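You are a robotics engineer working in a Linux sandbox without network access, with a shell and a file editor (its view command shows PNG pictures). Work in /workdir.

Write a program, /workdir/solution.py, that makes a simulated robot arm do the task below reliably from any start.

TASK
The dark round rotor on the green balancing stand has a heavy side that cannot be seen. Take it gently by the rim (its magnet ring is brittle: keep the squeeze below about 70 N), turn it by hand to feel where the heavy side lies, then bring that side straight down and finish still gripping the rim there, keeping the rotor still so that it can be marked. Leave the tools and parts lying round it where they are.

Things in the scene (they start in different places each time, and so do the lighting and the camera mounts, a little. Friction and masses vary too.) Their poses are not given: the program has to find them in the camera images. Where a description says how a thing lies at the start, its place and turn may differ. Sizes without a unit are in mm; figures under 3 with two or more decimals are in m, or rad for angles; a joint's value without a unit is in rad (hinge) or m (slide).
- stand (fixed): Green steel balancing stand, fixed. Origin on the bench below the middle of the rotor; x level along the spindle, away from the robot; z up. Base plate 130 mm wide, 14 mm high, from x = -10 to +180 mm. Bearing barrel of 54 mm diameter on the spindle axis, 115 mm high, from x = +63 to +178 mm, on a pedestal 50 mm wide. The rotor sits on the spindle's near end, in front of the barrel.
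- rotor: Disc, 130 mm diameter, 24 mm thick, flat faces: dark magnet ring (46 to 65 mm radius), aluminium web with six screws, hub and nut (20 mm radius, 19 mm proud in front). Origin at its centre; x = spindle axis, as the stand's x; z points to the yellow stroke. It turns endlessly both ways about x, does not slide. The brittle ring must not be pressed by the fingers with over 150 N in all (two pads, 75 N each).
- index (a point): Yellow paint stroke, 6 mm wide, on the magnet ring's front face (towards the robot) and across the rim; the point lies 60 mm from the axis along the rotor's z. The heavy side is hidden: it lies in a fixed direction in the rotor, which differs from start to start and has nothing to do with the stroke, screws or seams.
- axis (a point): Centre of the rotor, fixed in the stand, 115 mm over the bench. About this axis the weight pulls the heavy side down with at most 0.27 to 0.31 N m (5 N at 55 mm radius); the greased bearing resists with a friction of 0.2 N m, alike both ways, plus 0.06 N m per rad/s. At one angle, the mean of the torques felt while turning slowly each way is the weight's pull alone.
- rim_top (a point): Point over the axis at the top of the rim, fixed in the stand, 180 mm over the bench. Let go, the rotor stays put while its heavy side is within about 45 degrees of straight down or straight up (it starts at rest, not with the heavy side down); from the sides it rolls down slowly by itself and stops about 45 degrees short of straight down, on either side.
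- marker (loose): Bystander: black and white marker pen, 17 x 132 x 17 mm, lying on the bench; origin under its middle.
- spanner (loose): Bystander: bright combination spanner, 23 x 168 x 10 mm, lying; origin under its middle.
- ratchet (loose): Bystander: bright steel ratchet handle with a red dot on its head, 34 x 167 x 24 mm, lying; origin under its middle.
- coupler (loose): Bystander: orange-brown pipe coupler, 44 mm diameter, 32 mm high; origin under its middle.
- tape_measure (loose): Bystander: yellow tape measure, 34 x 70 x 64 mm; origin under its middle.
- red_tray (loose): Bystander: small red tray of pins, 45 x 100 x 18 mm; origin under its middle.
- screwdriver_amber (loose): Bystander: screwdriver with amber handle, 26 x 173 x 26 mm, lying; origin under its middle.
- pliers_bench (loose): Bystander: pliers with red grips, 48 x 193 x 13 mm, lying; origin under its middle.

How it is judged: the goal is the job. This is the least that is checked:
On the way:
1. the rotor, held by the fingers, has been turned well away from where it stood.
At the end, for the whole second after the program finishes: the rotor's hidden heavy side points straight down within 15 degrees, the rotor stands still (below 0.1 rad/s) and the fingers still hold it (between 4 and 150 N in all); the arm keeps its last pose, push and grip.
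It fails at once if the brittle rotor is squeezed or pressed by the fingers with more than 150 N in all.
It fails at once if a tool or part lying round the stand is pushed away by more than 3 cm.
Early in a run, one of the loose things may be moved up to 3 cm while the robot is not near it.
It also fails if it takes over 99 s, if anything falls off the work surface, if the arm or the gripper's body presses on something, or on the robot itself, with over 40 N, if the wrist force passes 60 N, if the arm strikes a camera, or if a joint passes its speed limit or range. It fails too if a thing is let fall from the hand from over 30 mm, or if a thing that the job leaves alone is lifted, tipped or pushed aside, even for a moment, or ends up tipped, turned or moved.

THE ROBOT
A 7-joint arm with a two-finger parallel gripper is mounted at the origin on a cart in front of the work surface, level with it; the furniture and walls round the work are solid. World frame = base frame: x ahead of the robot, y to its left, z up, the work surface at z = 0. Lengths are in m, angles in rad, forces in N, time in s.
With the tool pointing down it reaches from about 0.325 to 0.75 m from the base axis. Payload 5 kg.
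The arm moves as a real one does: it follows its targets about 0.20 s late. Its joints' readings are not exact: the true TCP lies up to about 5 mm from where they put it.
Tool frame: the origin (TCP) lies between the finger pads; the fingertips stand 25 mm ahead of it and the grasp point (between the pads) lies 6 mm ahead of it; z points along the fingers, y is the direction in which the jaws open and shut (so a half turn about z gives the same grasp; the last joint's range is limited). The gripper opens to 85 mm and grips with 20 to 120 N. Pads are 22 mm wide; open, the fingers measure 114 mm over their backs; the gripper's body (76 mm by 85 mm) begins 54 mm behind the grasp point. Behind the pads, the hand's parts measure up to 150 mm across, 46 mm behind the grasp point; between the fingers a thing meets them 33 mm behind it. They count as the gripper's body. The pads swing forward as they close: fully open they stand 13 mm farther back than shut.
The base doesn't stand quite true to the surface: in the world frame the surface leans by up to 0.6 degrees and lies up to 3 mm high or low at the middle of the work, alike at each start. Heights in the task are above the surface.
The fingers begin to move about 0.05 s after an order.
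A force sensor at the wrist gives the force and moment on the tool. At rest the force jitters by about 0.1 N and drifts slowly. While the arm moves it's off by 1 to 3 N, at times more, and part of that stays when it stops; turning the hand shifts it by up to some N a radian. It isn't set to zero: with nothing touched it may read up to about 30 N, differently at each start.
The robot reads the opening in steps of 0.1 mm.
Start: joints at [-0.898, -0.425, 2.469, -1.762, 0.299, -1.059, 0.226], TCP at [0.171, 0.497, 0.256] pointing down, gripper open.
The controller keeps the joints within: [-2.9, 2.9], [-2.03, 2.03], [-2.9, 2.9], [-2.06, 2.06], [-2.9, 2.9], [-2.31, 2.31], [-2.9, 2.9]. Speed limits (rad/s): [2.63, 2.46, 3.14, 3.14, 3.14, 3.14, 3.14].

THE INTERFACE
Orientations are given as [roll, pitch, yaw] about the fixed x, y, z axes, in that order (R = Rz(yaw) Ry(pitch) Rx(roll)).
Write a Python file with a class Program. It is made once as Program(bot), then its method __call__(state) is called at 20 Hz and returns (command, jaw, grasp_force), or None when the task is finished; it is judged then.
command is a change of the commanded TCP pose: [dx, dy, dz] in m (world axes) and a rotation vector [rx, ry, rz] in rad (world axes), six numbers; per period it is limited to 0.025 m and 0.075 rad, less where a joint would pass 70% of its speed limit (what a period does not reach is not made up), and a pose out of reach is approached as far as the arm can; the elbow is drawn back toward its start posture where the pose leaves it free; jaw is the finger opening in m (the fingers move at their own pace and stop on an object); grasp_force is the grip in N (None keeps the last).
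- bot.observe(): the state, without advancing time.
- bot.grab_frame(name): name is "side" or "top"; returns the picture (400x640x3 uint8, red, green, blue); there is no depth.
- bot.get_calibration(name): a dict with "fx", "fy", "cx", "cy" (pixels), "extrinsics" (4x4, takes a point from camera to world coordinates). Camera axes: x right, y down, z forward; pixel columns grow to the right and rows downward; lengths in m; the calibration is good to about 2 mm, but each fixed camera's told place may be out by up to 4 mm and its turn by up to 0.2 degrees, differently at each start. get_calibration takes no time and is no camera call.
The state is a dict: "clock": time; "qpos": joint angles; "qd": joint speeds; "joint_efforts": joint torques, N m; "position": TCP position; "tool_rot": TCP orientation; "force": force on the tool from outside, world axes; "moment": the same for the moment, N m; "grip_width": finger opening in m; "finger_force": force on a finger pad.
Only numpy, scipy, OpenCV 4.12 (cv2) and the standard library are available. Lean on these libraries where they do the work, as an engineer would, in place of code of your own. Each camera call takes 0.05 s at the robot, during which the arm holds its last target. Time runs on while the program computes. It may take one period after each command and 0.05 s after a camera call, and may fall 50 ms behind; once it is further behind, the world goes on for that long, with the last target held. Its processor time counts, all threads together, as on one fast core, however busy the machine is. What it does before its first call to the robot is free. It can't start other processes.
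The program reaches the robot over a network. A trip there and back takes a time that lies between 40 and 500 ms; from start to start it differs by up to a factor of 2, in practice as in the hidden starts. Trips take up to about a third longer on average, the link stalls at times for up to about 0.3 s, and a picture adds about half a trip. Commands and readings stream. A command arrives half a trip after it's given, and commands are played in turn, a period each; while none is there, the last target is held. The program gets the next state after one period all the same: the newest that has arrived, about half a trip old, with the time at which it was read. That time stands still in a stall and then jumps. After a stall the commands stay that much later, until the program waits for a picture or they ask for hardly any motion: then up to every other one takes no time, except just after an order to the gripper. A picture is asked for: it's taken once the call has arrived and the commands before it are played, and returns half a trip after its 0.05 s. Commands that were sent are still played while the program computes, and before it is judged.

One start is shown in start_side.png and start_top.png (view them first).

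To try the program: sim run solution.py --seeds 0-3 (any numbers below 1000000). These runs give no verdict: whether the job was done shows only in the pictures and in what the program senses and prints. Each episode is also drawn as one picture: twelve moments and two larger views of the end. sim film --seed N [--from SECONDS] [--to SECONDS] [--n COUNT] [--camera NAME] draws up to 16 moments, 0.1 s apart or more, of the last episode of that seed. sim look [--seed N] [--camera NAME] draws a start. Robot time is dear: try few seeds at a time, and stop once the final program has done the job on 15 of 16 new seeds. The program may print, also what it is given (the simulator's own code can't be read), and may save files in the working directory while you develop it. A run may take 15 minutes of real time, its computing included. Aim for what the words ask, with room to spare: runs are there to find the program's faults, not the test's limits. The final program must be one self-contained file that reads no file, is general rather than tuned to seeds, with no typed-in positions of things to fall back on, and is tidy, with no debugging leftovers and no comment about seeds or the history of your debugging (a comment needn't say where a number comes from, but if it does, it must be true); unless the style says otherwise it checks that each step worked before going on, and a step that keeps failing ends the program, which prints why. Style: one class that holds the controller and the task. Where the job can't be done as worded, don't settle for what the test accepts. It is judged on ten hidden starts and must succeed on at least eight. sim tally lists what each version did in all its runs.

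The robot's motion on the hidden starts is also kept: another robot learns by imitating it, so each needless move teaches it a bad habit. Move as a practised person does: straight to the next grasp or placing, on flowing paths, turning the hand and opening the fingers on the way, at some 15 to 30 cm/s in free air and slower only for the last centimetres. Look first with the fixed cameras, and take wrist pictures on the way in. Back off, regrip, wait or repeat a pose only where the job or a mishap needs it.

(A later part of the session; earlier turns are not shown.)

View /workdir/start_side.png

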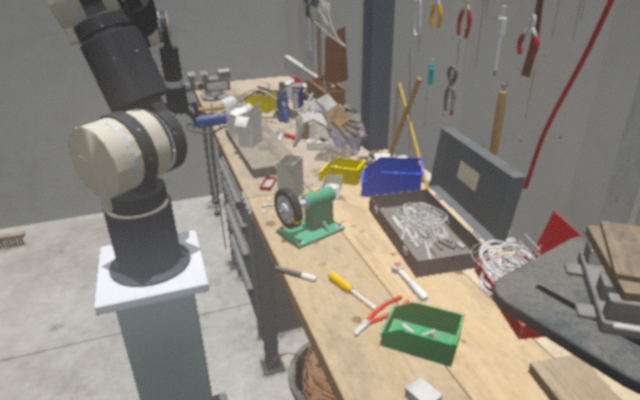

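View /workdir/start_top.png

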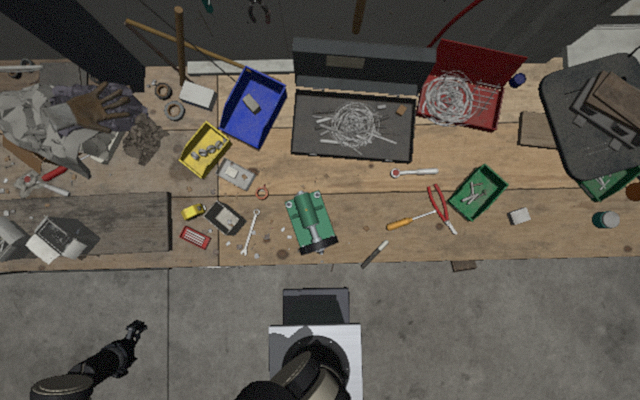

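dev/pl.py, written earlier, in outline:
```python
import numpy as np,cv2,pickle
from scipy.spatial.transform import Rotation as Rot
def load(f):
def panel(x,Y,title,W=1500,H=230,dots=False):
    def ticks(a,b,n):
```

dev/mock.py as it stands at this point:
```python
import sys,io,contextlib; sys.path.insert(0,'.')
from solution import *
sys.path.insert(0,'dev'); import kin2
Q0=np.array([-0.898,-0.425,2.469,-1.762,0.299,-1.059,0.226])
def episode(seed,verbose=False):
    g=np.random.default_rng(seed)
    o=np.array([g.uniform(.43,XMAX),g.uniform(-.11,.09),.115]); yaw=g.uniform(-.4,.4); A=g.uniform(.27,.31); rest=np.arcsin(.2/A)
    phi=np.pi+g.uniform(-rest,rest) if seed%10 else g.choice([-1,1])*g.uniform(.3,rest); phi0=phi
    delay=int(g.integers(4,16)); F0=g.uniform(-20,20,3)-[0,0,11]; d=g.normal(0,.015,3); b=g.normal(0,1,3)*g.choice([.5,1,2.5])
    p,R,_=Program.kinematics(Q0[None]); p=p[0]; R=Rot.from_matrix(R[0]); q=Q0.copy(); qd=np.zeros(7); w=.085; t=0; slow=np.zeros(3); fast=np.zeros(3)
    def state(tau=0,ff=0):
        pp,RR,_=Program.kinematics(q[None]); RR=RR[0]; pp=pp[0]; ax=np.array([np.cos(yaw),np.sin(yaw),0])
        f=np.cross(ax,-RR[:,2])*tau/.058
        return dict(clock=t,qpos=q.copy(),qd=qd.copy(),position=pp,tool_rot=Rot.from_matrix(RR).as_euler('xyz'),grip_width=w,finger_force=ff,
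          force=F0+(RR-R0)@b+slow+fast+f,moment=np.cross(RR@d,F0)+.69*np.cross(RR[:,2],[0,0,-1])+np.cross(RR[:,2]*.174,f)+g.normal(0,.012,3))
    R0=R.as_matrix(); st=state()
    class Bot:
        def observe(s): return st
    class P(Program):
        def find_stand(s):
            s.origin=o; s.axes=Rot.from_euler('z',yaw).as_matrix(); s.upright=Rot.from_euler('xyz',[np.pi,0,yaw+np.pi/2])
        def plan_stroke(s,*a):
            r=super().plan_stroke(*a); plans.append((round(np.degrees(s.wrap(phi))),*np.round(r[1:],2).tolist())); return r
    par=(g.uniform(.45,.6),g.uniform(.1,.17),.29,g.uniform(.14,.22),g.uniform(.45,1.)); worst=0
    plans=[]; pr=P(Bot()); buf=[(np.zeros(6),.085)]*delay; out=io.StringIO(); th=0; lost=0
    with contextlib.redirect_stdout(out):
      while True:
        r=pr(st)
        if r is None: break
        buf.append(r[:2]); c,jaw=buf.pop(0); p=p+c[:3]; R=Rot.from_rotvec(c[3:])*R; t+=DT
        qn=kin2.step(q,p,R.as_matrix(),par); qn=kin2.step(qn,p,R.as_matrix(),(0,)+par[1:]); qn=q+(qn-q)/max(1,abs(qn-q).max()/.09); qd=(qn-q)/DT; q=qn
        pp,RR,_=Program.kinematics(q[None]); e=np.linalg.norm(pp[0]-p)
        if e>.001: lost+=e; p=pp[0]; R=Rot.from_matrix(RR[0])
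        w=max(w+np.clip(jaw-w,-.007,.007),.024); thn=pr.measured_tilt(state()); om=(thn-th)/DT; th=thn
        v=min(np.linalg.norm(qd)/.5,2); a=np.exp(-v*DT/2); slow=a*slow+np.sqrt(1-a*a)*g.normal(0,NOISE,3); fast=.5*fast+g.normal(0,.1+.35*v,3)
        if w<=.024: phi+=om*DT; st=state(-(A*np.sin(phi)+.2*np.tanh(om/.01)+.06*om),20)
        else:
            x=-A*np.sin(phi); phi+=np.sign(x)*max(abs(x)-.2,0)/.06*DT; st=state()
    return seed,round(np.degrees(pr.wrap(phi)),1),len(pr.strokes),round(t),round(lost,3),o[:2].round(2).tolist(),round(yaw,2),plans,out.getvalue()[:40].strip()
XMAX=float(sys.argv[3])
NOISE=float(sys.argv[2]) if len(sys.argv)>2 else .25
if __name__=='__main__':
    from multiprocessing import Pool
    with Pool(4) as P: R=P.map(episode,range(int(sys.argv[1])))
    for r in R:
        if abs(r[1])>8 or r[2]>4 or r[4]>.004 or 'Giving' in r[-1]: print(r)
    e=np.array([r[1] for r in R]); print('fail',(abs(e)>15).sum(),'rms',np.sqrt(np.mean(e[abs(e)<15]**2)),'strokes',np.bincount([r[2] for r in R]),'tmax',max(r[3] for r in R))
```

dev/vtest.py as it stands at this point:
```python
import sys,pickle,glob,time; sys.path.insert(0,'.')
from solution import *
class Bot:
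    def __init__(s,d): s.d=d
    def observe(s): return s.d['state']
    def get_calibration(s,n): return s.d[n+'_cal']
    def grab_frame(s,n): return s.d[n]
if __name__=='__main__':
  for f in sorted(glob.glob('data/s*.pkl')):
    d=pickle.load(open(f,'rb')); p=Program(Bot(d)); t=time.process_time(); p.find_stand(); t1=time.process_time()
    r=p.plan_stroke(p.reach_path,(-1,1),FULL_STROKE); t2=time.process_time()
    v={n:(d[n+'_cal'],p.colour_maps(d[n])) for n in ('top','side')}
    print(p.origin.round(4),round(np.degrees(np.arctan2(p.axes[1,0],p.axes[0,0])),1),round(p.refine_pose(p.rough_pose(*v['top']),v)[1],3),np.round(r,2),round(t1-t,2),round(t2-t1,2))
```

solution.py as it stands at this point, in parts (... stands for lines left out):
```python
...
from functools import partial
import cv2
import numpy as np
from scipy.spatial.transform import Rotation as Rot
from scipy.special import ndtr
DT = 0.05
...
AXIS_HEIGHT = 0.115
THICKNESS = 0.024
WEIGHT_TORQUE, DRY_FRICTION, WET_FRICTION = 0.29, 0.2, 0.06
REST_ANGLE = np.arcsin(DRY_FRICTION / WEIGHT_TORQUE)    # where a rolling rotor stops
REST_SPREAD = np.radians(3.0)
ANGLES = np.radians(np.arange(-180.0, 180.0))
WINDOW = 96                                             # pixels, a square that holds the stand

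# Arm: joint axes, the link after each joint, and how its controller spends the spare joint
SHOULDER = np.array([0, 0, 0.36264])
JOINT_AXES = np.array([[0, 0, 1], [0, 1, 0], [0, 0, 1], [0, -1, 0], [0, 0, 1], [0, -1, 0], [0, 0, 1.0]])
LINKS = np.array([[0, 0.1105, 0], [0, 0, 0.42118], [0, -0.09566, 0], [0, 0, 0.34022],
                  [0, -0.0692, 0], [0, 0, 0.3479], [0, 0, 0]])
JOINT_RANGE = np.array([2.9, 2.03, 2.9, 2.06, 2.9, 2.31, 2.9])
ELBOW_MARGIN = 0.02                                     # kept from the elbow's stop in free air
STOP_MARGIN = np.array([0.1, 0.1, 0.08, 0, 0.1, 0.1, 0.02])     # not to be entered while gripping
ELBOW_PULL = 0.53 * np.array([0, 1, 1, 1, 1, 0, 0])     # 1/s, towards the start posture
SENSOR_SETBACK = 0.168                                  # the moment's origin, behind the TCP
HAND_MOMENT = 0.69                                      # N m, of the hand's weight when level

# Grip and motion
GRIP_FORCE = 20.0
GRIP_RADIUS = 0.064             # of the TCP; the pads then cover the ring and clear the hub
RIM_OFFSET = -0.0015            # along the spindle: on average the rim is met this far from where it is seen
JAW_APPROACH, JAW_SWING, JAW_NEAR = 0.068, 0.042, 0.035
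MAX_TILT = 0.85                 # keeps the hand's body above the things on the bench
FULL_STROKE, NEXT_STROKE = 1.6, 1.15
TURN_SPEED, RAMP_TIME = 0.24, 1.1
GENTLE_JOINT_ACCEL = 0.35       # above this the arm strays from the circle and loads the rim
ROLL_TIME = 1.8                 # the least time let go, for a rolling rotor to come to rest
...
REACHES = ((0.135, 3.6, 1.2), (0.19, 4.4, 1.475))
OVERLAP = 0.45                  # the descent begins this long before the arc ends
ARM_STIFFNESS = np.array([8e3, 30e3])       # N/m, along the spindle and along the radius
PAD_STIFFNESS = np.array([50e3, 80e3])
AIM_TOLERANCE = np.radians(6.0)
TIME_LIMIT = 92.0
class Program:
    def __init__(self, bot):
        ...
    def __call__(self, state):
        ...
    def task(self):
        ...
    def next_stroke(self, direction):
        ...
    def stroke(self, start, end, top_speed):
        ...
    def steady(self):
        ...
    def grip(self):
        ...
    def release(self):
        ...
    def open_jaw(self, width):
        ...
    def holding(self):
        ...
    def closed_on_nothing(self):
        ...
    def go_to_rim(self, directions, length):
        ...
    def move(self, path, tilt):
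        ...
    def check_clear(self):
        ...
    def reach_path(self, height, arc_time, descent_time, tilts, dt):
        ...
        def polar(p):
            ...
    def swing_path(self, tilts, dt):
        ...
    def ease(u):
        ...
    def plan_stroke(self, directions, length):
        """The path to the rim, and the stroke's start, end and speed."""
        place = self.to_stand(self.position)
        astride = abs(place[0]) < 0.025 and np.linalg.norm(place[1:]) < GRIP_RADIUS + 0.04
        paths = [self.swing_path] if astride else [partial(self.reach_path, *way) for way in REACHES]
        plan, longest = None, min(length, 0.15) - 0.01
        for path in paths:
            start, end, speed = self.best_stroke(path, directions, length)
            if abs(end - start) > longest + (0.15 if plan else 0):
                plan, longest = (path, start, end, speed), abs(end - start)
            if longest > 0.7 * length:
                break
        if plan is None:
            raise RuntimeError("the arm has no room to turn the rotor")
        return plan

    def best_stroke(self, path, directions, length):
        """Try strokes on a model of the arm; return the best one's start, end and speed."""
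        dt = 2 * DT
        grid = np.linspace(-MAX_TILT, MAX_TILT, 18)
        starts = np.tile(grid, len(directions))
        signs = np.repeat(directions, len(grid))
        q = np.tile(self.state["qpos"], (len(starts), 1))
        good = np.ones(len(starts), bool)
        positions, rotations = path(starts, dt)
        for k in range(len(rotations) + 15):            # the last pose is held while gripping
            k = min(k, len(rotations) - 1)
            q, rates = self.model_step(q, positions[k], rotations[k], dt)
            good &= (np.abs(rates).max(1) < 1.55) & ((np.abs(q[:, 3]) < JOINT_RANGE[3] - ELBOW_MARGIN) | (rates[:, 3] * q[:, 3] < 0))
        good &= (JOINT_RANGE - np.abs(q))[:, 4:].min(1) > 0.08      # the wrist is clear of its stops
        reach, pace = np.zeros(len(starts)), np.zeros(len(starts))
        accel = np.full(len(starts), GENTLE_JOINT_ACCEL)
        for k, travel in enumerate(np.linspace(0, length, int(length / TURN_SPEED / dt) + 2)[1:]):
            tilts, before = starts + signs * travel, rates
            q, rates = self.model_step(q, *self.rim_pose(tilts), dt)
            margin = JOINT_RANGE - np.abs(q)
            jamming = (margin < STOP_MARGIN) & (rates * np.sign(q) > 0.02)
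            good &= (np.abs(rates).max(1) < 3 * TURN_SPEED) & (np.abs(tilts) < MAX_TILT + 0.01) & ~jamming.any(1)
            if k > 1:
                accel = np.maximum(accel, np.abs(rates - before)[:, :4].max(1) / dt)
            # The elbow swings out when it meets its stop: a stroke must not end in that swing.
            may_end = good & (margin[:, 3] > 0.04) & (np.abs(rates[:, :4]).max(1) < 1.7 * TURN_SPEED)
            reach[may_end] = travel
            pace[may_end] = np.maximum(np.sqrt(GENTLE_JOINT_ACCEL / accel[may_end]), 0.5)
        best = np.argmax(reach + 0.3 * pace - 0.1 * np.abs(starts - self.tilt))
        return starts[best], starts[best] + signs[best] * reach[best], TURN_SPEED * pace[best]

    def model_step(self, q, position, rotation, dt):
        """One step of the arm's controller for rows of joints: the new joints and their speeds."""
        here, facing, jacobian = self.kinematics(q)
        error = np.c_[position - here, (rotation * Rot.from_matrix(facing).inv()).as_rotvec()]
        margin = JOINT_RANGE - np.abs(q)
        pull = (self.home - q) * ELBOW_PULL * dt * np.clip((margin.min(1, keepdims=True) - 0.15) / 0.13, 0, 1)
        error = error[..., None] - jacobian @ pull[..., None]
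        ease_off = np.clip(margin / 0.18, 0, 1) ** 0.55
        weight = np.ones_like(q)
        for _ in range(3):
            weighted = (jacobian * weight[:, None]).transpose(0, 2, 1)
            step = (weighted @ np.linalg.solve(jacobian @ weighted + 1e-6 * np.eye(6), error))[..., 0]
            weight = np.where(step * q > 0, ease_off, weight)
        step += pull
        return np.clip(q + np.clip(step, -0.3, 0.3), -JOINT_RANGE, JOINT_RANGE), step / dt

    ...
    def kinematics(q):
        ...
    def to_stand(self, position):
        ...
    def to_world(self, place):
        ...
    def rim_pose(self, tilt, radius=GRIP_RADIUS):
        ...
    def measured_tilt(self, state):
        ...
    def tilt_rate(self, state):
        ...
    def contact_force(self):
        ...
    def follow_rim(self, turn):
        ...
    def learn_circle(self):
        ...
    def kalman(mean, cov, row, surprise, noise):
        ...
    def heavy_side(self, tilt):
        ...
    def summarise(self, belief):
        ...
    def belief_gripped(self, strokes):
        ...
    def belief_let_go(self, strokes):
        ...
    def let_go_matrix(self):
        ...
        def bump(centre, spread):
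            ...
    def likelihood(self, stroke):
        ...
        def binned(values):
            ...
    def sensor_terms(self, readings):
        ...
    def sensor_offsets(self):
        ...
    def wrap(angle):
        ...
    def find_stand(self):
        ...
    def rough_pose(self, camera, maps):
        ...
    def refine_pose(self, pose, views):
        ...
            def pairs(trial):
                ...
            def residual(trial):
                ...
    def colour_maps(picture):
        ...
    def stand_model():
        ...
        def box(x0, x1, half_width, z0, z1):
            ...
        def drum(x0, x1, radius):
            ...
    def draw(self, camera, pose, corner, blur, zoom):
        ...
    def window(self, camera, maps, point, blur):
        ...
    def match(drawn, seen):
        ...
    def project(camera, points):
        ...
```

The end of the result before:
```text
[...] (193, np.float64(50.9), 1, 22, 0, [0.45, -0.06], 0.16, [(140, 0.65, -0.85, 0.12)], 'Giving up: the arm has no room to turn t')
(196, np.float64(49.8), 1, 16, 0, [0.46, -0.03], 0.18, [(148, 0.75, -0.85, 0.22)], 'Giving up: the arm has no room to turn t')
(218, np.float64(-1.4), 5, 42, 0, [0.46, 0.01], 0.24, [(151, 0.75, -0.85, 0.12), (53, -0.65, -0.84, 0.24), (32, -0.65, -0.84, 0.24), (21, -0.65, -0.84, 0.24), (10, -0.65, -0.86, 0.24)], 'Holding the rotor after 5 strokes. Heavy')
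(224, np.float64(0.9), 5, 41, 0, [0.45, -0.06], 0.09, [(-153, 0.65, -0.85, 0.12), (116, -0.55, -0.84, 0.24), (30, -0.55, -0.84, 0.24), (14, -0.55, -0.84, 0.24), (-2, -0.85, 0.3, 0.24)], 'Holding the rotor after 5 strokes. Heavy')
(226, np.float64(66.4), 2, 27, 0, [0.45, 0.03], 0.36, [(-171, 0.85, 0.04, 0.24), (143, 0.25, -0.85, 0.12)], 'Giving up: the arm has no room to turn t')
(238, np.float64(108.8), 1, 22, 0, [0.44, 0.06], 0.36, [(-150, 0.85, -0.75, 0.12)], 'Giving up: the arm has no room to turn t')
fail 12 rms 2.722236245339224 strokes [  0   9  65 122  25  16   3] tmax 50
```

```bash
cd /workdir; python3 - <<'E'
s0=open('solution.py').read()
def rep(a,b):
    global s
    assert s.count(a)==1,a
    s=s.replace(a,b)
rule=" & ((np.abs(q[:, 3]) < JOINT_RANGE[3] - ELBOW_MARGIN) | (rates[:, 3] * q[:, 3] < 0))"
s=s0; rep(rule," & ((np.abs(q[:, 3]) < JOINT_RANGE[3] - ELBOW_MARGIN) | (path == self.swing_path))"); open('dev/solA.py','w').write(s)
s=s0; rep("(np.abs(rates).max(1) < 1.55)"+rule,"np.abs(rates).max(1) < 1.55")
rep("ELBOW_MARGIN = 0.02                                     # kept from the elbow's stop in free air\n","")
rep("ELBOW_PULL = 0.53 * np.array([0, 1, 1, 1, 1, 0, 0])     # 1/s, towards the start posture\n","""PULLED_JOINTS = np.array([0, 1, 1, 1, 1, 0, 0])         # drawn towards the start posture
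# The controller is only known roughly, so a plan has to work on each of these guesses:
# the pull (1/s), and the distance and the power with which a joint eases off before its stop.
CONTROLLERS = np.array([[0.53, 0.18, 0.55], [0.45, 0.14, 0.45], [0.6, 0.2, 0.9]])
""")
rep('''        starts = np.tile(grid, len(directions))
        signs = np.repeat(directions, len(grid))
''','''        guess, signs, starts = (a.ravel() for a in np.meshgrid(range(len(CONTROLLERS)), directions, grid, indexing="ij"))
''')
rep("self.model_step(q, positions[k], rotations[k], dt)","self.model_step(q, positions[k], rotations[k], dt, CONTROLLERS[guess])")
rep("self.model_step(q, *self.rim_pose(tilts), dt)","self.model_step(q, *self.rim_pose(tilts), dt, CONTROLLERS[guess])")
rep("            reach[may_end] = travel\n","            may_end = np.tile(may_end.reshape(len(CONTROLLERS), -1).all(0), len(CONTROLLERS))\n            reach[may_end] = travel\n")
rep("        best = np.argmax(reach + 0.3","        pace = np.tile(pace.reshape(len(CONTROLLERS), -1).min(0), len(CONTROLLERS))\n        best = np.argmax(reach + 0.3")
rep("def model_step(self, q, position, rotation, dt):","def model_step(self, q, position, rotation, dt, controller):")
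rep("        pull = (self.home - q) * ELBOW_PULL * dt *","        gain, distance, power = controller.T[..., None]\n        pull = (self.home - q) * PULLED_JOINTS * gain * dt *")
rep("np.clip(margin / 0.18, 0, 1) ** 0.55","np.clip(margin / distance, 0, 1) ** power")
open('dev/solB.py','w').write(s)
E
for v in A B; do sed "s/from solution import/sys.path.insert(0,'dev')\nfrom sol$v import/" dev/mock.py > dev/mock$v.py; echo == $v; OMP_NUM_THREADS=1 python3 dev/mock$v.py 200 0.25 0.465| cut -c1-250; done
```

```text
== A
(2, np.float64(8.5), 3, 28, 0, [0.44, -0.05], 0.25, [(-171, 0.65, 0.1, 0.24), (158, 0.75, 0.08, 0.23), (113, 0.75, 0.08, 0.23)], 'Holding the rotor after 3 strokes. Heavy')
(8, np.float64(-2.3), 5, 36, 0, [0.44, 0.09], -0.15, [(-149, -0.25, -0.85, 0.24), (177, -0.25, -0.85, 0.24), (142, -0.25, -0.85, 0.24), (95, -0.25, -0.85, 0.24), (7, -0.55, -0.84, 0.24)], 'Holding the rotor after 5 strokes. Heavy')
(18, np.float64(4.8), 6, 50, 0, [0.44, 0.03], -0.18, [(-136, -0.35, -0.85, 0.24), (-165, -0.35, -0.85, 0.24), (167, -0.35, -0.85, 0.24), (138, -0.35, -0.85, 0.24), (100, -0.35, -0.85, 0.24), (18, -0.35, -0.85, 0.24)], 'Holding the rotor after 6 strok
(58, np.float64(1.0), 5, 44, 0, [0.44, 0.07], -0.21, [(-148, -0.25, -0.85, 0.24), (178, -0.25, -0.85, 0.24), (143, -0.25, -0.85, 0.24), (99, -0.25, -0.85, 0.24), (12, -0.55, -0.86, 0.24)], 'Holding the rotor after 5 strokes. Heavy')
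(139, np.float64(-2.8), 5, 40, 0, [0.44, 0.01], -0.29, [(-138, -0.35, -0.85, 0.24), (-166, -0.85, -0.32, 0.24), (-136, -0.85, -0.32, 0.24), (-97, -0.85, -0.33, 0.24), (-17, -0.75, -0.38, 0.24)], 'Holding the rotor after 5 strokes. Heavy')
(154, np.float64(3.4), 5, 41, 0, [0.45, 0.02], -0.24, [(-143, -0.35, -0.85, 0.24), (-171, -0.25, -0.85, 0.24), (154, -0.25, -0.85, 0.24), (114, -0.25, -0.85, 0.24), (12, -0.55, -0.82, 0.24)], 'Holding the rotor after 5 strokes. Heavy')
fail 0 rms 2.741568893899987 strokes [  0   0 137  45  13   4   1] tmax 50
== B
(1, np.float64(-3.7), 2, 46, np.float64(0.032), [0.45, 0.08], -0.28, [(165, 0.45, -0.84, 0.12), (165, 0.75, -0.85, 0.15), (61, 0.05, -0.83, 0.24), (41, 0.05, -0.83, 0.24)], 'Holding the rotor after 2 strokes. Heavy')
(2, np.float64(8.8), 3, 29, 0, [0.44, -0.05], 0.25, [(-171, 0.65, 0.12, 0.24), (159, 0.75, 0.08, 0.22), (115, 0.75, 0.08, 0.22)], 'Holding the rotor after 3 strokes. Heavy')
(12, np.float64(166.1), 0, 18, np.float64(0.041), [0.44, 0.08], -0.25, [(166, 0.45, -0.84, 0.14), (166, 0.65, -0.85, 0.12), (166, 0.65, -0.85, 0.12)], 'Giving up: the arm cannot reach the rim.')
(16, np.float64(-169.1), 0, 20, np.float64(0.025), [0.45, -0.02], -0.32, [(-169, 0.25, -0.85, 0.15), (-169, 0.35, -0.84, 0.18), (-169, 0.35, -0.84, 0.18)], 'Giving up: the arm cannot reach the rim.')
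(18, np.float64(-135.8), 0, 20, np.float64(0.023), [0.44, 0.03], -0.18, [(-136, 0.35, -0.84, 0.15), (-136, 0.35, -0.84, 0.15), (-136, 0.35, -0.84, 0.15)], 'Giving up: the arm cannot reach the rim.')
(30, np.float64(1.6), 5, 42, 0, [0.44, -0.02], -0.33, [(-40, 0.75, -0.85, 0.21), (-128, -0.85, -0.64, 0.24), (-31, -0.85, -0.63, 0.24), (-18, -0.85, -0.64, 0.24), (-6, -0.85, -0.64, 0.24)], 'Holding the rotor after 5 strokes. Heavy')
(53, np.float64(147.9), 0, 20, np.float64(0.03), [0.43, 0.03], -0.14, [(148, 0.35, -0.84, 0.16), (148, 0.45, -0.84, 0.17), (148, 0.45, -0.84, 0.17)], 'Giving up: the arm cannot reach the rim.')
(105, np.float64(171.0), 0, 17, np.float64(0.044), [0.45, 0.09], -0.32, [(171, 0.45, -0.84, 0.13), (171, 0.75, -0.85, 0.13), (171, 0.75, -0.85, 0.13)], 'Giving up: the arm cannot reach the rim.')
(126, np.float64(149.6), 0, 17, np.float64(0.092), [0.43, 0.08], -0.35, [(150, 0.15, -0.85, 0.12), (150, 0.75, -0.85, 0.12), (150, 0.75, -0.85, 0.12)], 'Giving up: the arm cannot reach the rim.')
(150, np.float64(37.5), 0, 17, np.float64(0.044), [0.43, 0.08], 0.23, [(37, 0.05, -0.86, 0.15), (37, -0.85, 0.63, 0.13), (37, -0.75, 0.64, 0.15)], 'Giving up: the arm cannot reach the rim.')
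(152, np.float64(-176.4), 0, 20, np.float64(0.024), [0.44, -0.06], -0.36, [(-176, 0.35, -0.84, 0.15), (-176, 0.35, -0.84, 0.15), (-176, 0.35, -0.84, 0.15)], 'Giving up: the arm cannot reach the rim.')
(154, np.float64(-142.5), 0, 20, np.float64(0.028), [0.45, 0.02], -0.24, [(-143, 0.25, -0.85, 0.17), (-143, 0.35, -0.84, 0.15), (-143, 0.35, -0.84, 0.15)], 'Giving up: the arm cannot reach the rim.')
(155, np.float64(158.5), 0, 20, np.float64(0.028), [0.44, 0.06], -0.11, [(158, 0.25, -0.85, 0.17), (158, 0.35, -0.84, 0.18), (158, 0.35, -0.84, 0.18)], 'Giving up: the arm cannot reach the rim.')
(157, np.float64(164.4), 0, 20, np.float64(0.017), [0.44, 0.06], -0.08, [(164, 0.35, -0.84, 0.16), (164, 0.35, -0.84, 0.16), (164, 0.35, -0.84, 0.16)], 'Giving up: the arm cannot reach the rim.')
(192, np.float64(-136.5), 0, 20, np.float64(0.026), [0.45, 0.01], -0.39, [(-136, 0.55, -0.86, 0.13), (-136, 0.55, -0.86, 0.13), (-136, 0.55, -0.86, 0.13)], 'Giving up: the arm cannot reach the rim.')
fail 12 rms 2.4297469441828623 strokes [ 12   0 131  50   6   1] tmax 46
```

```bash
cd /workdir; python3 - <<'E'
s=open('solution.py').read()
def rep(a,b):
    global s
    assert s.count(a)==1,a
    s=s.replace(a,b)
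rep(" & ((np.abs(q[:, 3]) < JOINT_RANGE[3] - ELBOW_MARGIN) | (rates[:, 3] * q[:, 3] < 0))"," & (JOINT_RANGE[3] - np.abs(q[:, 3]) >= elbow_margin)")
rep("def best_stroke(self, path, directions, length):","def best_stroke(self, path, directions, length, elbow_margin):")
rep("self.best_stroke(path, directions, length)","self.best_stroke(path, directions, length, 0 if astride else ELBOW_MARGIN)")
rep("stop in free air","stop on the way in")
open('solution.py','w').write(s)
E
sed -i 's/range(int(sys.argv\[1\]))/range(1000,1000+int(sys.argv[1]))/' dev/mock.py; OMP_NUM_THREADS=1 python3 dev/mock.py 300 0.25 0.58| cut -c1-250
sed -i 's/p.plan_stroke(p.reach_path,(-1,1),FULL_STROKE)/p.plan_stroke((-1,1),FULL_STROKE)[1:]/' dev/vtest.py; OMP_NUM_THREADS=1 python3 dev/vtest.py; python3 -m pyflakes solution.py 2>&1 | head; sed -n '/moving in free air/,/def model_step/p' solution.py
```

```text
(1005, np.float64(0.6), 5, 36, 0, [0.44, 0.08], -0.17, [(-151, -0.25, -0.85, 0.24), (174, -0.25, -0.85, 0.24), (140, -0.25, -0.85, 0.24), (93, -0.25, -0.85, 0.24), (9, -0.55, -0.81, 0.24)], 'Holding the rotor after 5 strokes. Heavy')
(1009, np.float64(1.3), 5, 39, 0, [0.44, -0.04], -0.36, [(-150, -0.35, -0.85, 0.24), (-179, -0.35, -0.85, 0.24), (152, -0.35, -0.85, 0.24), (118, -0.35, -0.85, 0.24), (17, -0.45, -0.82, 0.24)], 'Holding the rotor after 5 strokes. Heavy')
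(1191, np.float64(-0.5), 5, 42, 0, [0.45, 0.02], -0.28, [(-154, -0.25, -0.85, 0.24), (172, -0.25, -0.85, 0.24), (138, -0.25, -0.85, 0.24), (92, -0.25, -0.85, 0.24), (10, -0.55, -0.85, 0.24)], 'Holding the rotor after 5 strokes. Heavy')
(1255, np.float64(3.8), 5, 39, 0, [0.44, -0.01], -0.27, [(-162, -0.45, -0.86, 0.24), (174, -0.35, -0.85, 0.24), (145, -0.35, -0.85, 0.24), (110, -0.35, -0.85, 0.24), (18, -0.45, -0.82, 0.24)], 'Holding the rotor after 5 strokes. Heavy')
(1267, np.float64(-8.3), 4, 30, 0, [0.44, 0.04], -0.31, [(-173, -0.25, -0.85, 0.24), (153, -0.25, -0.85, 0.24), (109, -0.25, -0.85, 0.24), (8, -0.55, -0.85, 0.24)], 'Holding the rotor after 4 strokes. Heavy')
fail 0 rms 2.5262620608321695 strokes [  0   0 267  23   6   4] tmax 42
[ 0.5182 -0.0332  0.115 ] -10.1 0.968 [ 0.75 -0.85  0.21] 0.23 0.17
[0.5345 0.0801 0.115 ] 21.2 0.964 [ 0.75 -0.85  0.24] 0.19 0.18
[ 0.4367 -0.0058  0.115 ] -9.0 0.97 [ 0.85 -0.75  0.24] 0.22 0.45
[ 0.4405 -0.104   0.115 ] -19.0 0.977 [ 0.65 -0.85  0.24] 0.26 0.23
[0.5098 0.0679 0.115 ] -8.8 0.968 [ 0.75 -0.85  0.24] 0.2 0.17
[0.539  0.0016 0.115 ] -6.3 0.969 [ 0.75 -0.85  0.23] 0.2 0.18
[0.5721 0.0741 0.115 ] 4.9 0.962 [ 0.75 -0.85  0.24] 0.2 0.17
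[ 0.4778 -0.0132  0.115 ] -12.8 0.96 [ 0.75 -0.85  0.24] 0.23 0.19
[0.5181 0.0853 0.115 ] 13.3 0.937 [ 0.75 -0.85  0.24] 0.27 0.18
[ 0.4656 -0.0526  0.115 ] 21.4 0.936 [ 0.65 -0.04  0.24] 0.27 0.41
[ 0.4538 -0.0039  0.115 ] 10.9 0.935 [ 0.85 -0.75  0.24] 0.3 0.22
[ 0.493  -0.0597  0.115 ] -21.3 0.966 [ 0.75 -0.85  0.21] 0.22 0.19
[0.4698 0.0099 0.115 ] -15.4 0.975 [ 0.75 -0.85  0.24] 0.28 0.18
[ 0.5629 -0.0545  0.115 ] 17.5 0.964 [ 0.45 -0.84  0.24] 0.23 0.2
[0.5684 0.0585 0.115 ] -11.6 0.978 [ 0.75 -0.85  0.24] 0.24 0.17
[0.5511 0.0506 0.115 ] -21.7 0.968 [ 0.75 -0.85  0.24] 0.28 0.2
    # ---------------------------------------------------------------- moving in free air

    def go_to_rim(self, directions, length):
        """Plan a stroke and bring the open fingers to its start; returns start, end and speed."""
        for _ in range(3):
            path, start, end, speed = self.plan_stroke(directions, length)
            if (yield from self.move(path, start)):
                return start, end, speed
            for _ in range(30):                         # the arm dropped some travel: start from where it is
                yield self.position, self.rotation
            self.position = self.state["position"].copy()
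            self.rotation = Rot.from_euler("xyz", self.state["tool_rot"])
            self.tilt = self.measured_tilt(self.state)
        raise RuntimeError("the arm cannot reach the rim")

    def move(self, path, tilt):
        """Run a path to the rim; returns whether the hand kept to it and arrived."""
        positions, rotations = path(np.array([tilt]), DT)
        track = np.vstack([self.position, *positions])
        for position, rotation in zip(positions, rotations):
            self.check_clear()
            if np.linalg.norm(track - self.state["position"], axis=1).min() > 0.02:
                return False
            yield position[0], rotation[0]
        self.tilt = tilt
        for _ in range(40):
            self.check_clear()
            error = (self.state["position"] - self.position) @ self.axes
            if abs(error[0]) < 0.002:
                self.jaw = max(self.jaw - 0.05 * DT, JAW_NEAR)
            yield self.position, self.rotation
            if np.linalg.norm(error) < 0.0015 and abs(self.measured_tilt(self.state) - tilt) < 0.01:
                return True
        return False

    def check_clear(self):
        if self.state["finger_force"] < 0.2 and np.linalg.norm(self.state["force"] - self.free_readings[0]["force"]) > 25:
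            raise RuntimeError("the hand met something on its way")

    def reach_path(self, height, arc_time, descent_time, tilts, dt):
        """Poses [time][tilt] from the start, in an arc round the base and down over the rim."""
        def polar(p):
            return np.stack([np.hypot(p[..., 0], p[..., 1]), np.arctan2(p[..., 1], p[..., 0]), p[..., 2]], -1)

        goal, rotation = self.rim_pose(tilts)
        above = self.rim_pose(tilts, GRIP_RADIUS + 0.075)[0]
        above[:, 2] = np.maximum(above[:, 2], AXIS_HEIGHT + height)
        times = np.arange(dt, arc_time - OVERLAP + descent_time + dt, dt)
        u = self.ease(times / arc_time)[:, None, None]
        down = self.ease((times - arc_time + OVERLAP) / descent_time)[:, None, None]
        bulge = 4 * u * (1 - u) * [0.07, 0, 0.05]
        r, bearing, z = np.moveaxis((1 - u) * polar(self.position) + u * polar(above) + bulge, -1, 0)
        positions = np.stack([r * np.cos(bearing), r * np.sin(bearing), z], -1) + down * (goal - above)
        turn = (rotation * self.rotation.inv()).as_rotvec()
        return positions, [Rot.from_rotvec(k * turn) * self.rotation for k in u]

    def swing_path(self, tilts, dt):
        """Poses [time][tilt] along the rim, with the open fingers astride it."""
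        spans = tilts - self.tilt
        durations = np.maximum(0.9 + 1.3 * np.abs(spans), ROLL_TIME)
        here, facing = self.rim_pose(self.tilt)
        shift, twist = self.position - here, (self.rotation * facing.inv()).as_rotvec()
        positions, rotations = [], []
        for time in np.arange(dt, durations.max() + dt, dt):
            u = self.ease(time / durations)[:, None]
            position, rotation = self.rim_pose(self.tilt + u[:, 0] * spans)
            positions.append(position + (1 - u) * shift)
            rotations.append(Rot.from_rotvec((1 - u) * twist) * rotation)
        return positions, rotations

    @staticmethod
    def ease(u):
        u = np.clip(u, 0, 1)
        return u * u * (3 - 2 * u)

    # ---------------------------------------------------------------- choosing strokes the arm can make

    def plan_stroke(self, directions, length):
        """The path to the rim, and the stroke's start, end and speed."""
        place = self.to_stand(self.position)
        astride = abs(place[0]) < 0.025 and np.linalg.norm(place[1:]) < GRIP_RADIUS + 0.04
        paths = [self.swing_path] if astride else [partial(self.reach_path, *way) for way in REACHES]
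        plan, longest = None, min(length, 0.15) - 0.01
        for path in paths:
            start, end, speed = self.best_stroke(path, directions, length, 0 if astride else ELBOW_MARGIN)
            if abs(end - start) > longest + (0.15 if plan else 0):
                plan, longest = (path, start, end, speed), abs(end - start)
            if longest > 0.7 * length:
                break
        if plan is None:
            raise RuntimeError("the arm has no room to turn the rotor")
        return plan

    def best_stroke(self, path, directions, length, elbow_margin):
        """Try strokes on a model of the arm; return the best one's start, end and speed."""
        dt = 2 * DT
        grid = np.linspace(-MAX_TILT, MAX_TILT, 18)
        starts = np.tile(grid, len(directions))
        signs = np.repeat(directions, len(grid))
        q = np.tile(self.state["qpos"], (len(starts), 1))
        good = np.ones(len(starts), bool)
        positions, rotations = path(starts, dt)
        for k in range(len(rotations) + 15):            # the last pose is held while gripping
            k = min(k, len(rotations) - 1)
            q, rates = self.model_step(q, positions[k], rotations[k], dt)
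            good &= (np.abs(rates).max(1) < 1.55) & (JOINT_RANGE[3] - np.abs(q[:, 3]) >= elbow_margin)
        good &= (JOINT_RANGE - np.abs(q))[:, 4:].min(1) > 0.08      # the wrist is clear of its stops
        reach, pace = np.zeros(len(starts)), np.zeros(len(starts))
        accel = np.full(len(starts), GENTLE_JOINT_ACCEL)
        for k, travel in enumerate(np.linspace(0, length, int(length / TURN_SPEED / dt) + 2)[1:]):
            tilts, before = starts + signs * travel, rates
            q, rates = self.model_step(q, *self.rim_pose(tilts), dt)
            margin = JOINT_RANGE - np.abs(q)
            jamming = (margin < STOP_MARGIN) & (rates * np.sign(q) > 0.02)
            good &= (np.abs(rates).max(1) < 3 * TURN_SPEED) & (np.abs(tilts) < MAX_TILT + 0.01) & ~jamming.any(1)
            if k > 1:
                accel = np.maximum(accel, np.abs(rates - before)[:, :4].max(1) / dt)
            # The elbow swings out when it meets its stop: a stroke must not end in that swing.
            may_end = good & (margin[:, 3] > 0.04) & (np.abs(rates[:, :4]).max(1) < 1.7 * TURN_SPEED)
            reach[may_end] = travel
            pace[may_end] = np.maximum(np.sqrt(GENTLE_JOINT_ACCEL / accel[may_end]), 0.5)
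        best = np.argmax(reach + 0.3 * pace - 0.1 * np.abs(starts - self.tilt))
        return starts[best], starts[best] + signs[best] * reach[best], TURN_SPEED * pace[best]

    def model_step(self, q, position, rotation, dt):
```

```bash
cd /workdir; python3 - <<'E'
import sys,glob; sys.path.insert(0,'dev')
from pl import *
o=[]
for f in glob.glob('old/r_*.log')+glob.glob('data/r_*.log'):
    _,D=load(f); m=D['n']==0; o.append(np.linalg.norm(D['position'][m][:,None]-D['cp'][m],axis=2).min(1).max()*1e3)
print(np.round(o,1))
E
sim run solution.py --seeds 200-207 | grep -v drawn
```

```text
[8.6 8.9 7.8 7.5 6.5 6.4 8.  6.3 8.  8.  6.5 4.9 7.1 8.  6.6]
seed 200: ran (32.74 s, 0.15 s of it while the program computed)
  peaks (forces smoothed over 0.04 s; joint_speed as a share of its limit): {'wrist_N': 20.22, 'joint_speed': 0.19}
  printed:
    Holding the rotor after 4 strokes. Heavy side from straight down: +0.2 degrees (+2 by the last stroke's feel alone).
seed 201: ran (26.62 s, 0.1 s of it while the program computed)
  peaks (forces smoothed over 0.04 s; joint_speed as a share of its limit): {'wrist_N': 36.23, 'joint_speed': 0.4}
  printed:
    Holding the rotor after 2 strokes. Heavy side from straight down: -0.1 degrees (+3 by the last stroke's feel alone).
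seed 202: ran (30.69 s, 0.1 s of it while the program computed)
  peaks (forces smoothed over 0.04 s; joint_speed as a share of its limit): {'wrist_N': 29.8, 'joint_speed': 0.41}
  printed:
    Holding the rotor after 2 strokes. Heavy side from straight down: -0.1 degrees (+3 by the last stroke's feel alone).
seed 203: ran (26.03 s, 0.07 s of it while the program computed)
  peaks (forces smoothed over 0.04 s; joint_speed as a share of its limit): {'wrist_N': 29.45, 'joint_speed': 0.41}
  printed:
    Holding the rotor after 2 strokes. Heavy side from straight down: -0.1 degrees (-2 by the last stroke's feel alone).
seed 204: ran (26.01 s, 0.06 s of it while the program computed)
  peaks (forces smoothed over 0.04 s; joint_speed as a share of its limit): {'wrist_N': 26.19, 'joint_speed': 0.4}
  printed:
    Holding the rotor after 2 strokes. Heavy side from straight down: +0.0 degrees (+6 by the last stroke's feel alone).
seed 205: ran (25.8 s, 0.09 s of it while the program computed)
  peaks (forces smoothed over 0.04 s; joint_speed as a share of its limit): {'wrist_N': 28.54, 'joint_speed': 0.41}
  printed:
    Holding the rotor after 2 strokes. Heavy side from straight down: +0.0 degrees (+0 by the last stroke's feel alone).
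seed 206: ran (25.47 s, 0.06 s of it while the program computed)
  peaks (forces smoothed over 0.04 s; joint_speed as a share of its limit): {'wrist_N': 23.26, 'joint_speed': 0.41}
  printed:
    Holding the rotor after 2 strokes. Heavy side from straight down: -0.0 degrees (-9 by the last stroke's feel alone).
seed 207: ran (25.83 s, 0.13 s of it while the program computed)
  peaks (forces smoothed over 0.04 s; joint_speed as a share of its limit): {'wrist_N': 23.68, 'joint_speed': 0.41}
  printed:
    Holding the rotor after 2 strokes. Heavy side from straight down: +0.1 degrees (-13 by the last stroke's feel alone).
8 run
```

```bash
cd /workdir; sim run solution.py --seeds 208-215 | grep -v drawn; sim tally | tail -5; ls pics | grep _20[0-2]
```

```text
seed 208: ran (25.85 s, 0.08 s of it while the program computed)
  peaks (forces smoothed over 0.04 s; joint_speed as a share of its limit): {'wrist_N': 26.9, 'joint_speed': 0.39}
  printed:
    Holding the rotor after 2 strokes. Heavy side from straight down: -3.9 degrees (+4 by the last stroke's feel alone).
seed 209: ran (28.56 s, 0.13 s of it while the program computed)
  peaks (forces smoothed over 0.04 s; joint_speed as a share of its limit): {'wrist_N': 18.28, 'joint_speed': 0.2}
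  printed:
    Holding the rotor after 3 strokes. Heavy side from straight down: -0.2 degrees (-6 by the last stroke's feel alone).
seed 210: ran (26.82 s, 0.1 s of it while the program computed)
  peaks (forces smoothed over 0.04 s; joint_speed as a share of its limit): {'wrist_N': 25.3, 'joint_speed': 0.44}
  printed:
    Holding the rotor after 2 strokes. Heavy side from straight down: +0.0 degrees (-2 by the last stroke's feel alone).
seed 211: ran (28.77 s, 0.16 s of it while the program computed)
  peaks (forces smoothed over 0.04 s; joint_speed as a share of its limit): {'wrist_N': 27.78, 'joint_speed': 0.41}
  printed:
    Holding the rotor after 3 strokes. Heavy side from straight down: -0.1 degrees (-14 by the last stroke's feel alone).
seed 212: ran (24.33 s, 0.09 s of it while the program computed)
  peaks (forces smoothed over 0.04 s; joint_speed as a share of its limit): {'wrist_N': 22.05, 'joint_speed': 0.36}
  printed:
    Holding the rotor after 2 strokes. Heavy side from straight down: -0.0 degrees (-4 by the last stroke's feel alone).
seed 213: ran (24.95 s, 0.11 s of it while the program computed)
  peaks (forces smoothed over 0.04 s; joint_speed as a share of its limit): {'wrist_N': 20.85, 'joint_speed': 0.43}
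  printed:
    Holding the rotor after 2 strokes. Heavy side from straight down: +0.0 degrees (-5 by the last stroke's feel alone).
seed 214: ran (31.6 s, 0.09 s of it while the program computed)
  peaks (forces smoothed over 0.04 s; joint_speed as a share of its limit): {'wrist_N': 25.52, 'joint_speed': 0.43}
  printed:
    Holding the rotor after 2 strokes. Heavy side from straight down: -0.0 degrees (-1 by the last stroke's feel alone).
seed 215: ran (25.43 s, 0.11 s of it while the program computed)
  peaks (forces smoothed over 0.04 s; joint_speed as a share of its limit): {'wrist_N': 20.69, 'joint_speed': 0.4}
  printed:
    Holding the rotor after 2 strokes. Heavy side from straight down: +0.0 degrees (-4 by the last stroke's feel alone).
8 run
version 8, solution.py: 8 runs, on seeds 100-107; peak wrist force 55 N, highest fall 0 mm, largest shift of a thing to be left alone 0 mm
version 9, dev/logged.py: 2 runs, on seeds 102-103; peak wrist force 55 N, highest fall 0 mm, largest shift of a thing to be left alone 0 mm
version 10, dev/logged.py: 2 runs, on seeds 0,103; peak wrist force 28 N, highest fall 0 mm, largest shift of a thing to be left alone 0 mm
version 11, dev/logged.py: 1 runs, on seeds 0; peak wrist force 29 N, highest fall 0 mm, largest shift of a thing to be left alone 0 mm
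version 12, solution.py as it stands: 16 runs, on seeds 200-215; peak wrist force 36 N, highest fall 0 mm, largest shift of a thing to be left alone 0 mm
film_54_200.png
film_54_201.png
film_54_202.png
```

View /workdir/pics/film_54_200.png

```bash
cd /workdir; cp pics/film_*_208.png pics/v208.png; grep -nE "open\(|pickle|seed|print\(|^class |^import|^from" solution.py; wc -l solution.py; sim tally
```

View /workdir/pics/v208.png

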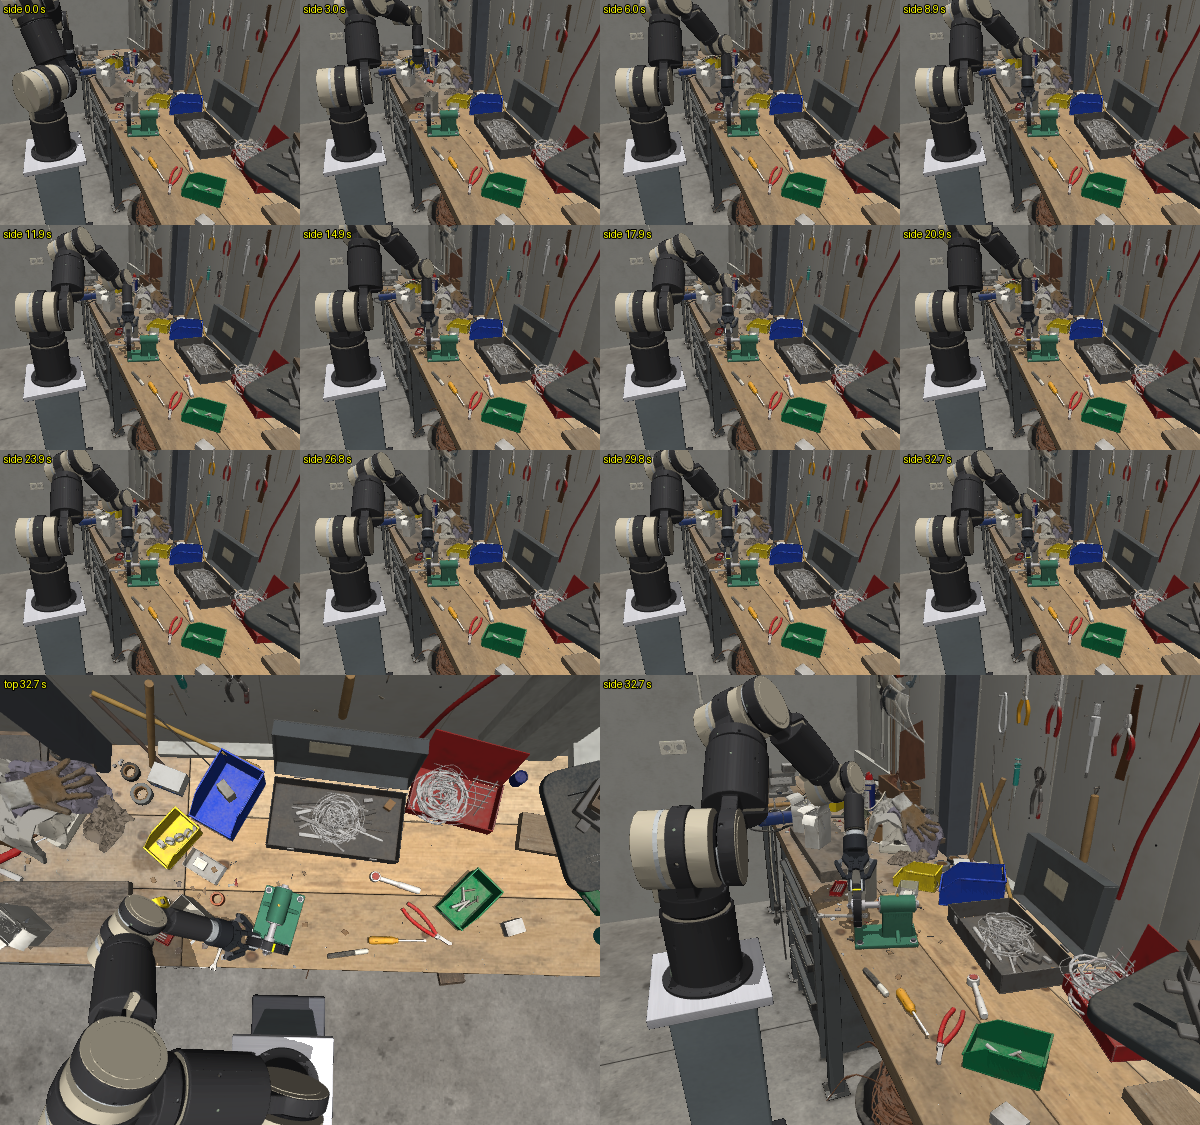

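```text
11:from functools import partial
13:import cv2
14:import numpy as np
15:from scipy.spatial.transform import Rotation as Rot
16:from scipy.special import ndtr
61:class Program:
98:            print(f"Giving up: {why}.")
122:        print(f"Holding the rotor after {len(self.strokes)} strokes. Heavy side from straight down: "
652 solution.py
version 1, dev/probe.py: 16 runs, on seeds 0-15; peak wrist force 0 N, highest fall 0 mm, largest shift of a thing to be left alone 0 mm
version 2, dev/e1.py: 2 runs, on seeds 0-1; peak wrist force 60 N, highest fall 0 mm, largest shift of a thing to be left alone 0 mm
version 3, dev/e1.py: 2 runs, on seeds 0-1; peak wrist force 60 N, highest fall 0 mm, largest shift of a thing to be left alone 0 mm
version 4, dev/e2.py: 1 runs, on seeds 1; peak wrist force 33 N, highest fall 0 mm, largest shift of a thing to be left alone 0 mm
version 5, dev/logged.py: 4 runs, on seeds 0-3; peak wrist force 42 N, highest fall 0 mm, largest shift of a thing to be left alone 0 mm
version 6, dev/truthrun.py: 4 runs, on seeds 6-9; peak wrist force 40 N, highest fall 0 mm, largest shift of a thing to be left alone 0 mm
version 7, dev/logged.py: 4 runs, on seeds 10-13; peak wrist force 30 N, highest fall 0 mm, largest shift of a thing to be left alone 0 mm
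version 8, solution.py: 8 runs, on seeds 100-107; peak wrist force 55 N, highest fall 0 mm, largest shift of a thing to be left alone 0 mm
version 9, dev/logged.py: 2 runs, on seeds 102-103; peak wrist force 55 N, highest fall 0 mm, largest shift of a thing to be left alone 0 mm
version 10, dev/logged.py: 2 runs, on seeds 0,103; peak wrist force 28 N, highest fall 0 mm, largest shift of a thing to be left alone 0 mm
version 11, dev/logged.py: 1 runs, on seeds 0; peak wrist force 29 N, highest fall 0 mm, largest shift of a thing to be left alone 0 mm
version 12, solution.py as it stands: 16 runs, on seeds 200-215; peak wrist force 36 N, highest fall 0 mm, largest shift of a thing to be left alone 0 mm
```

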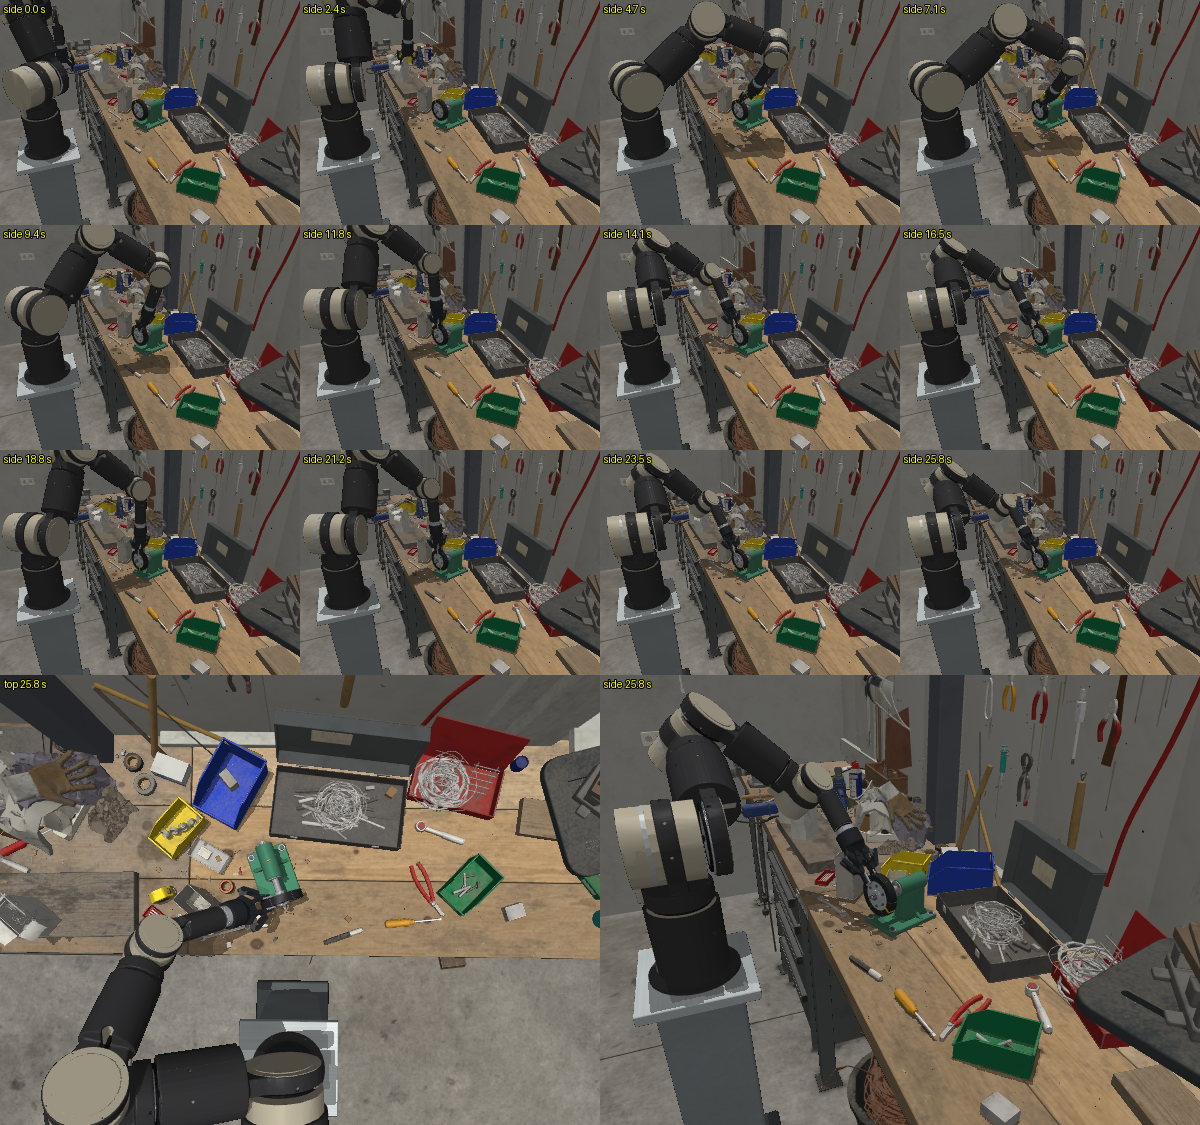

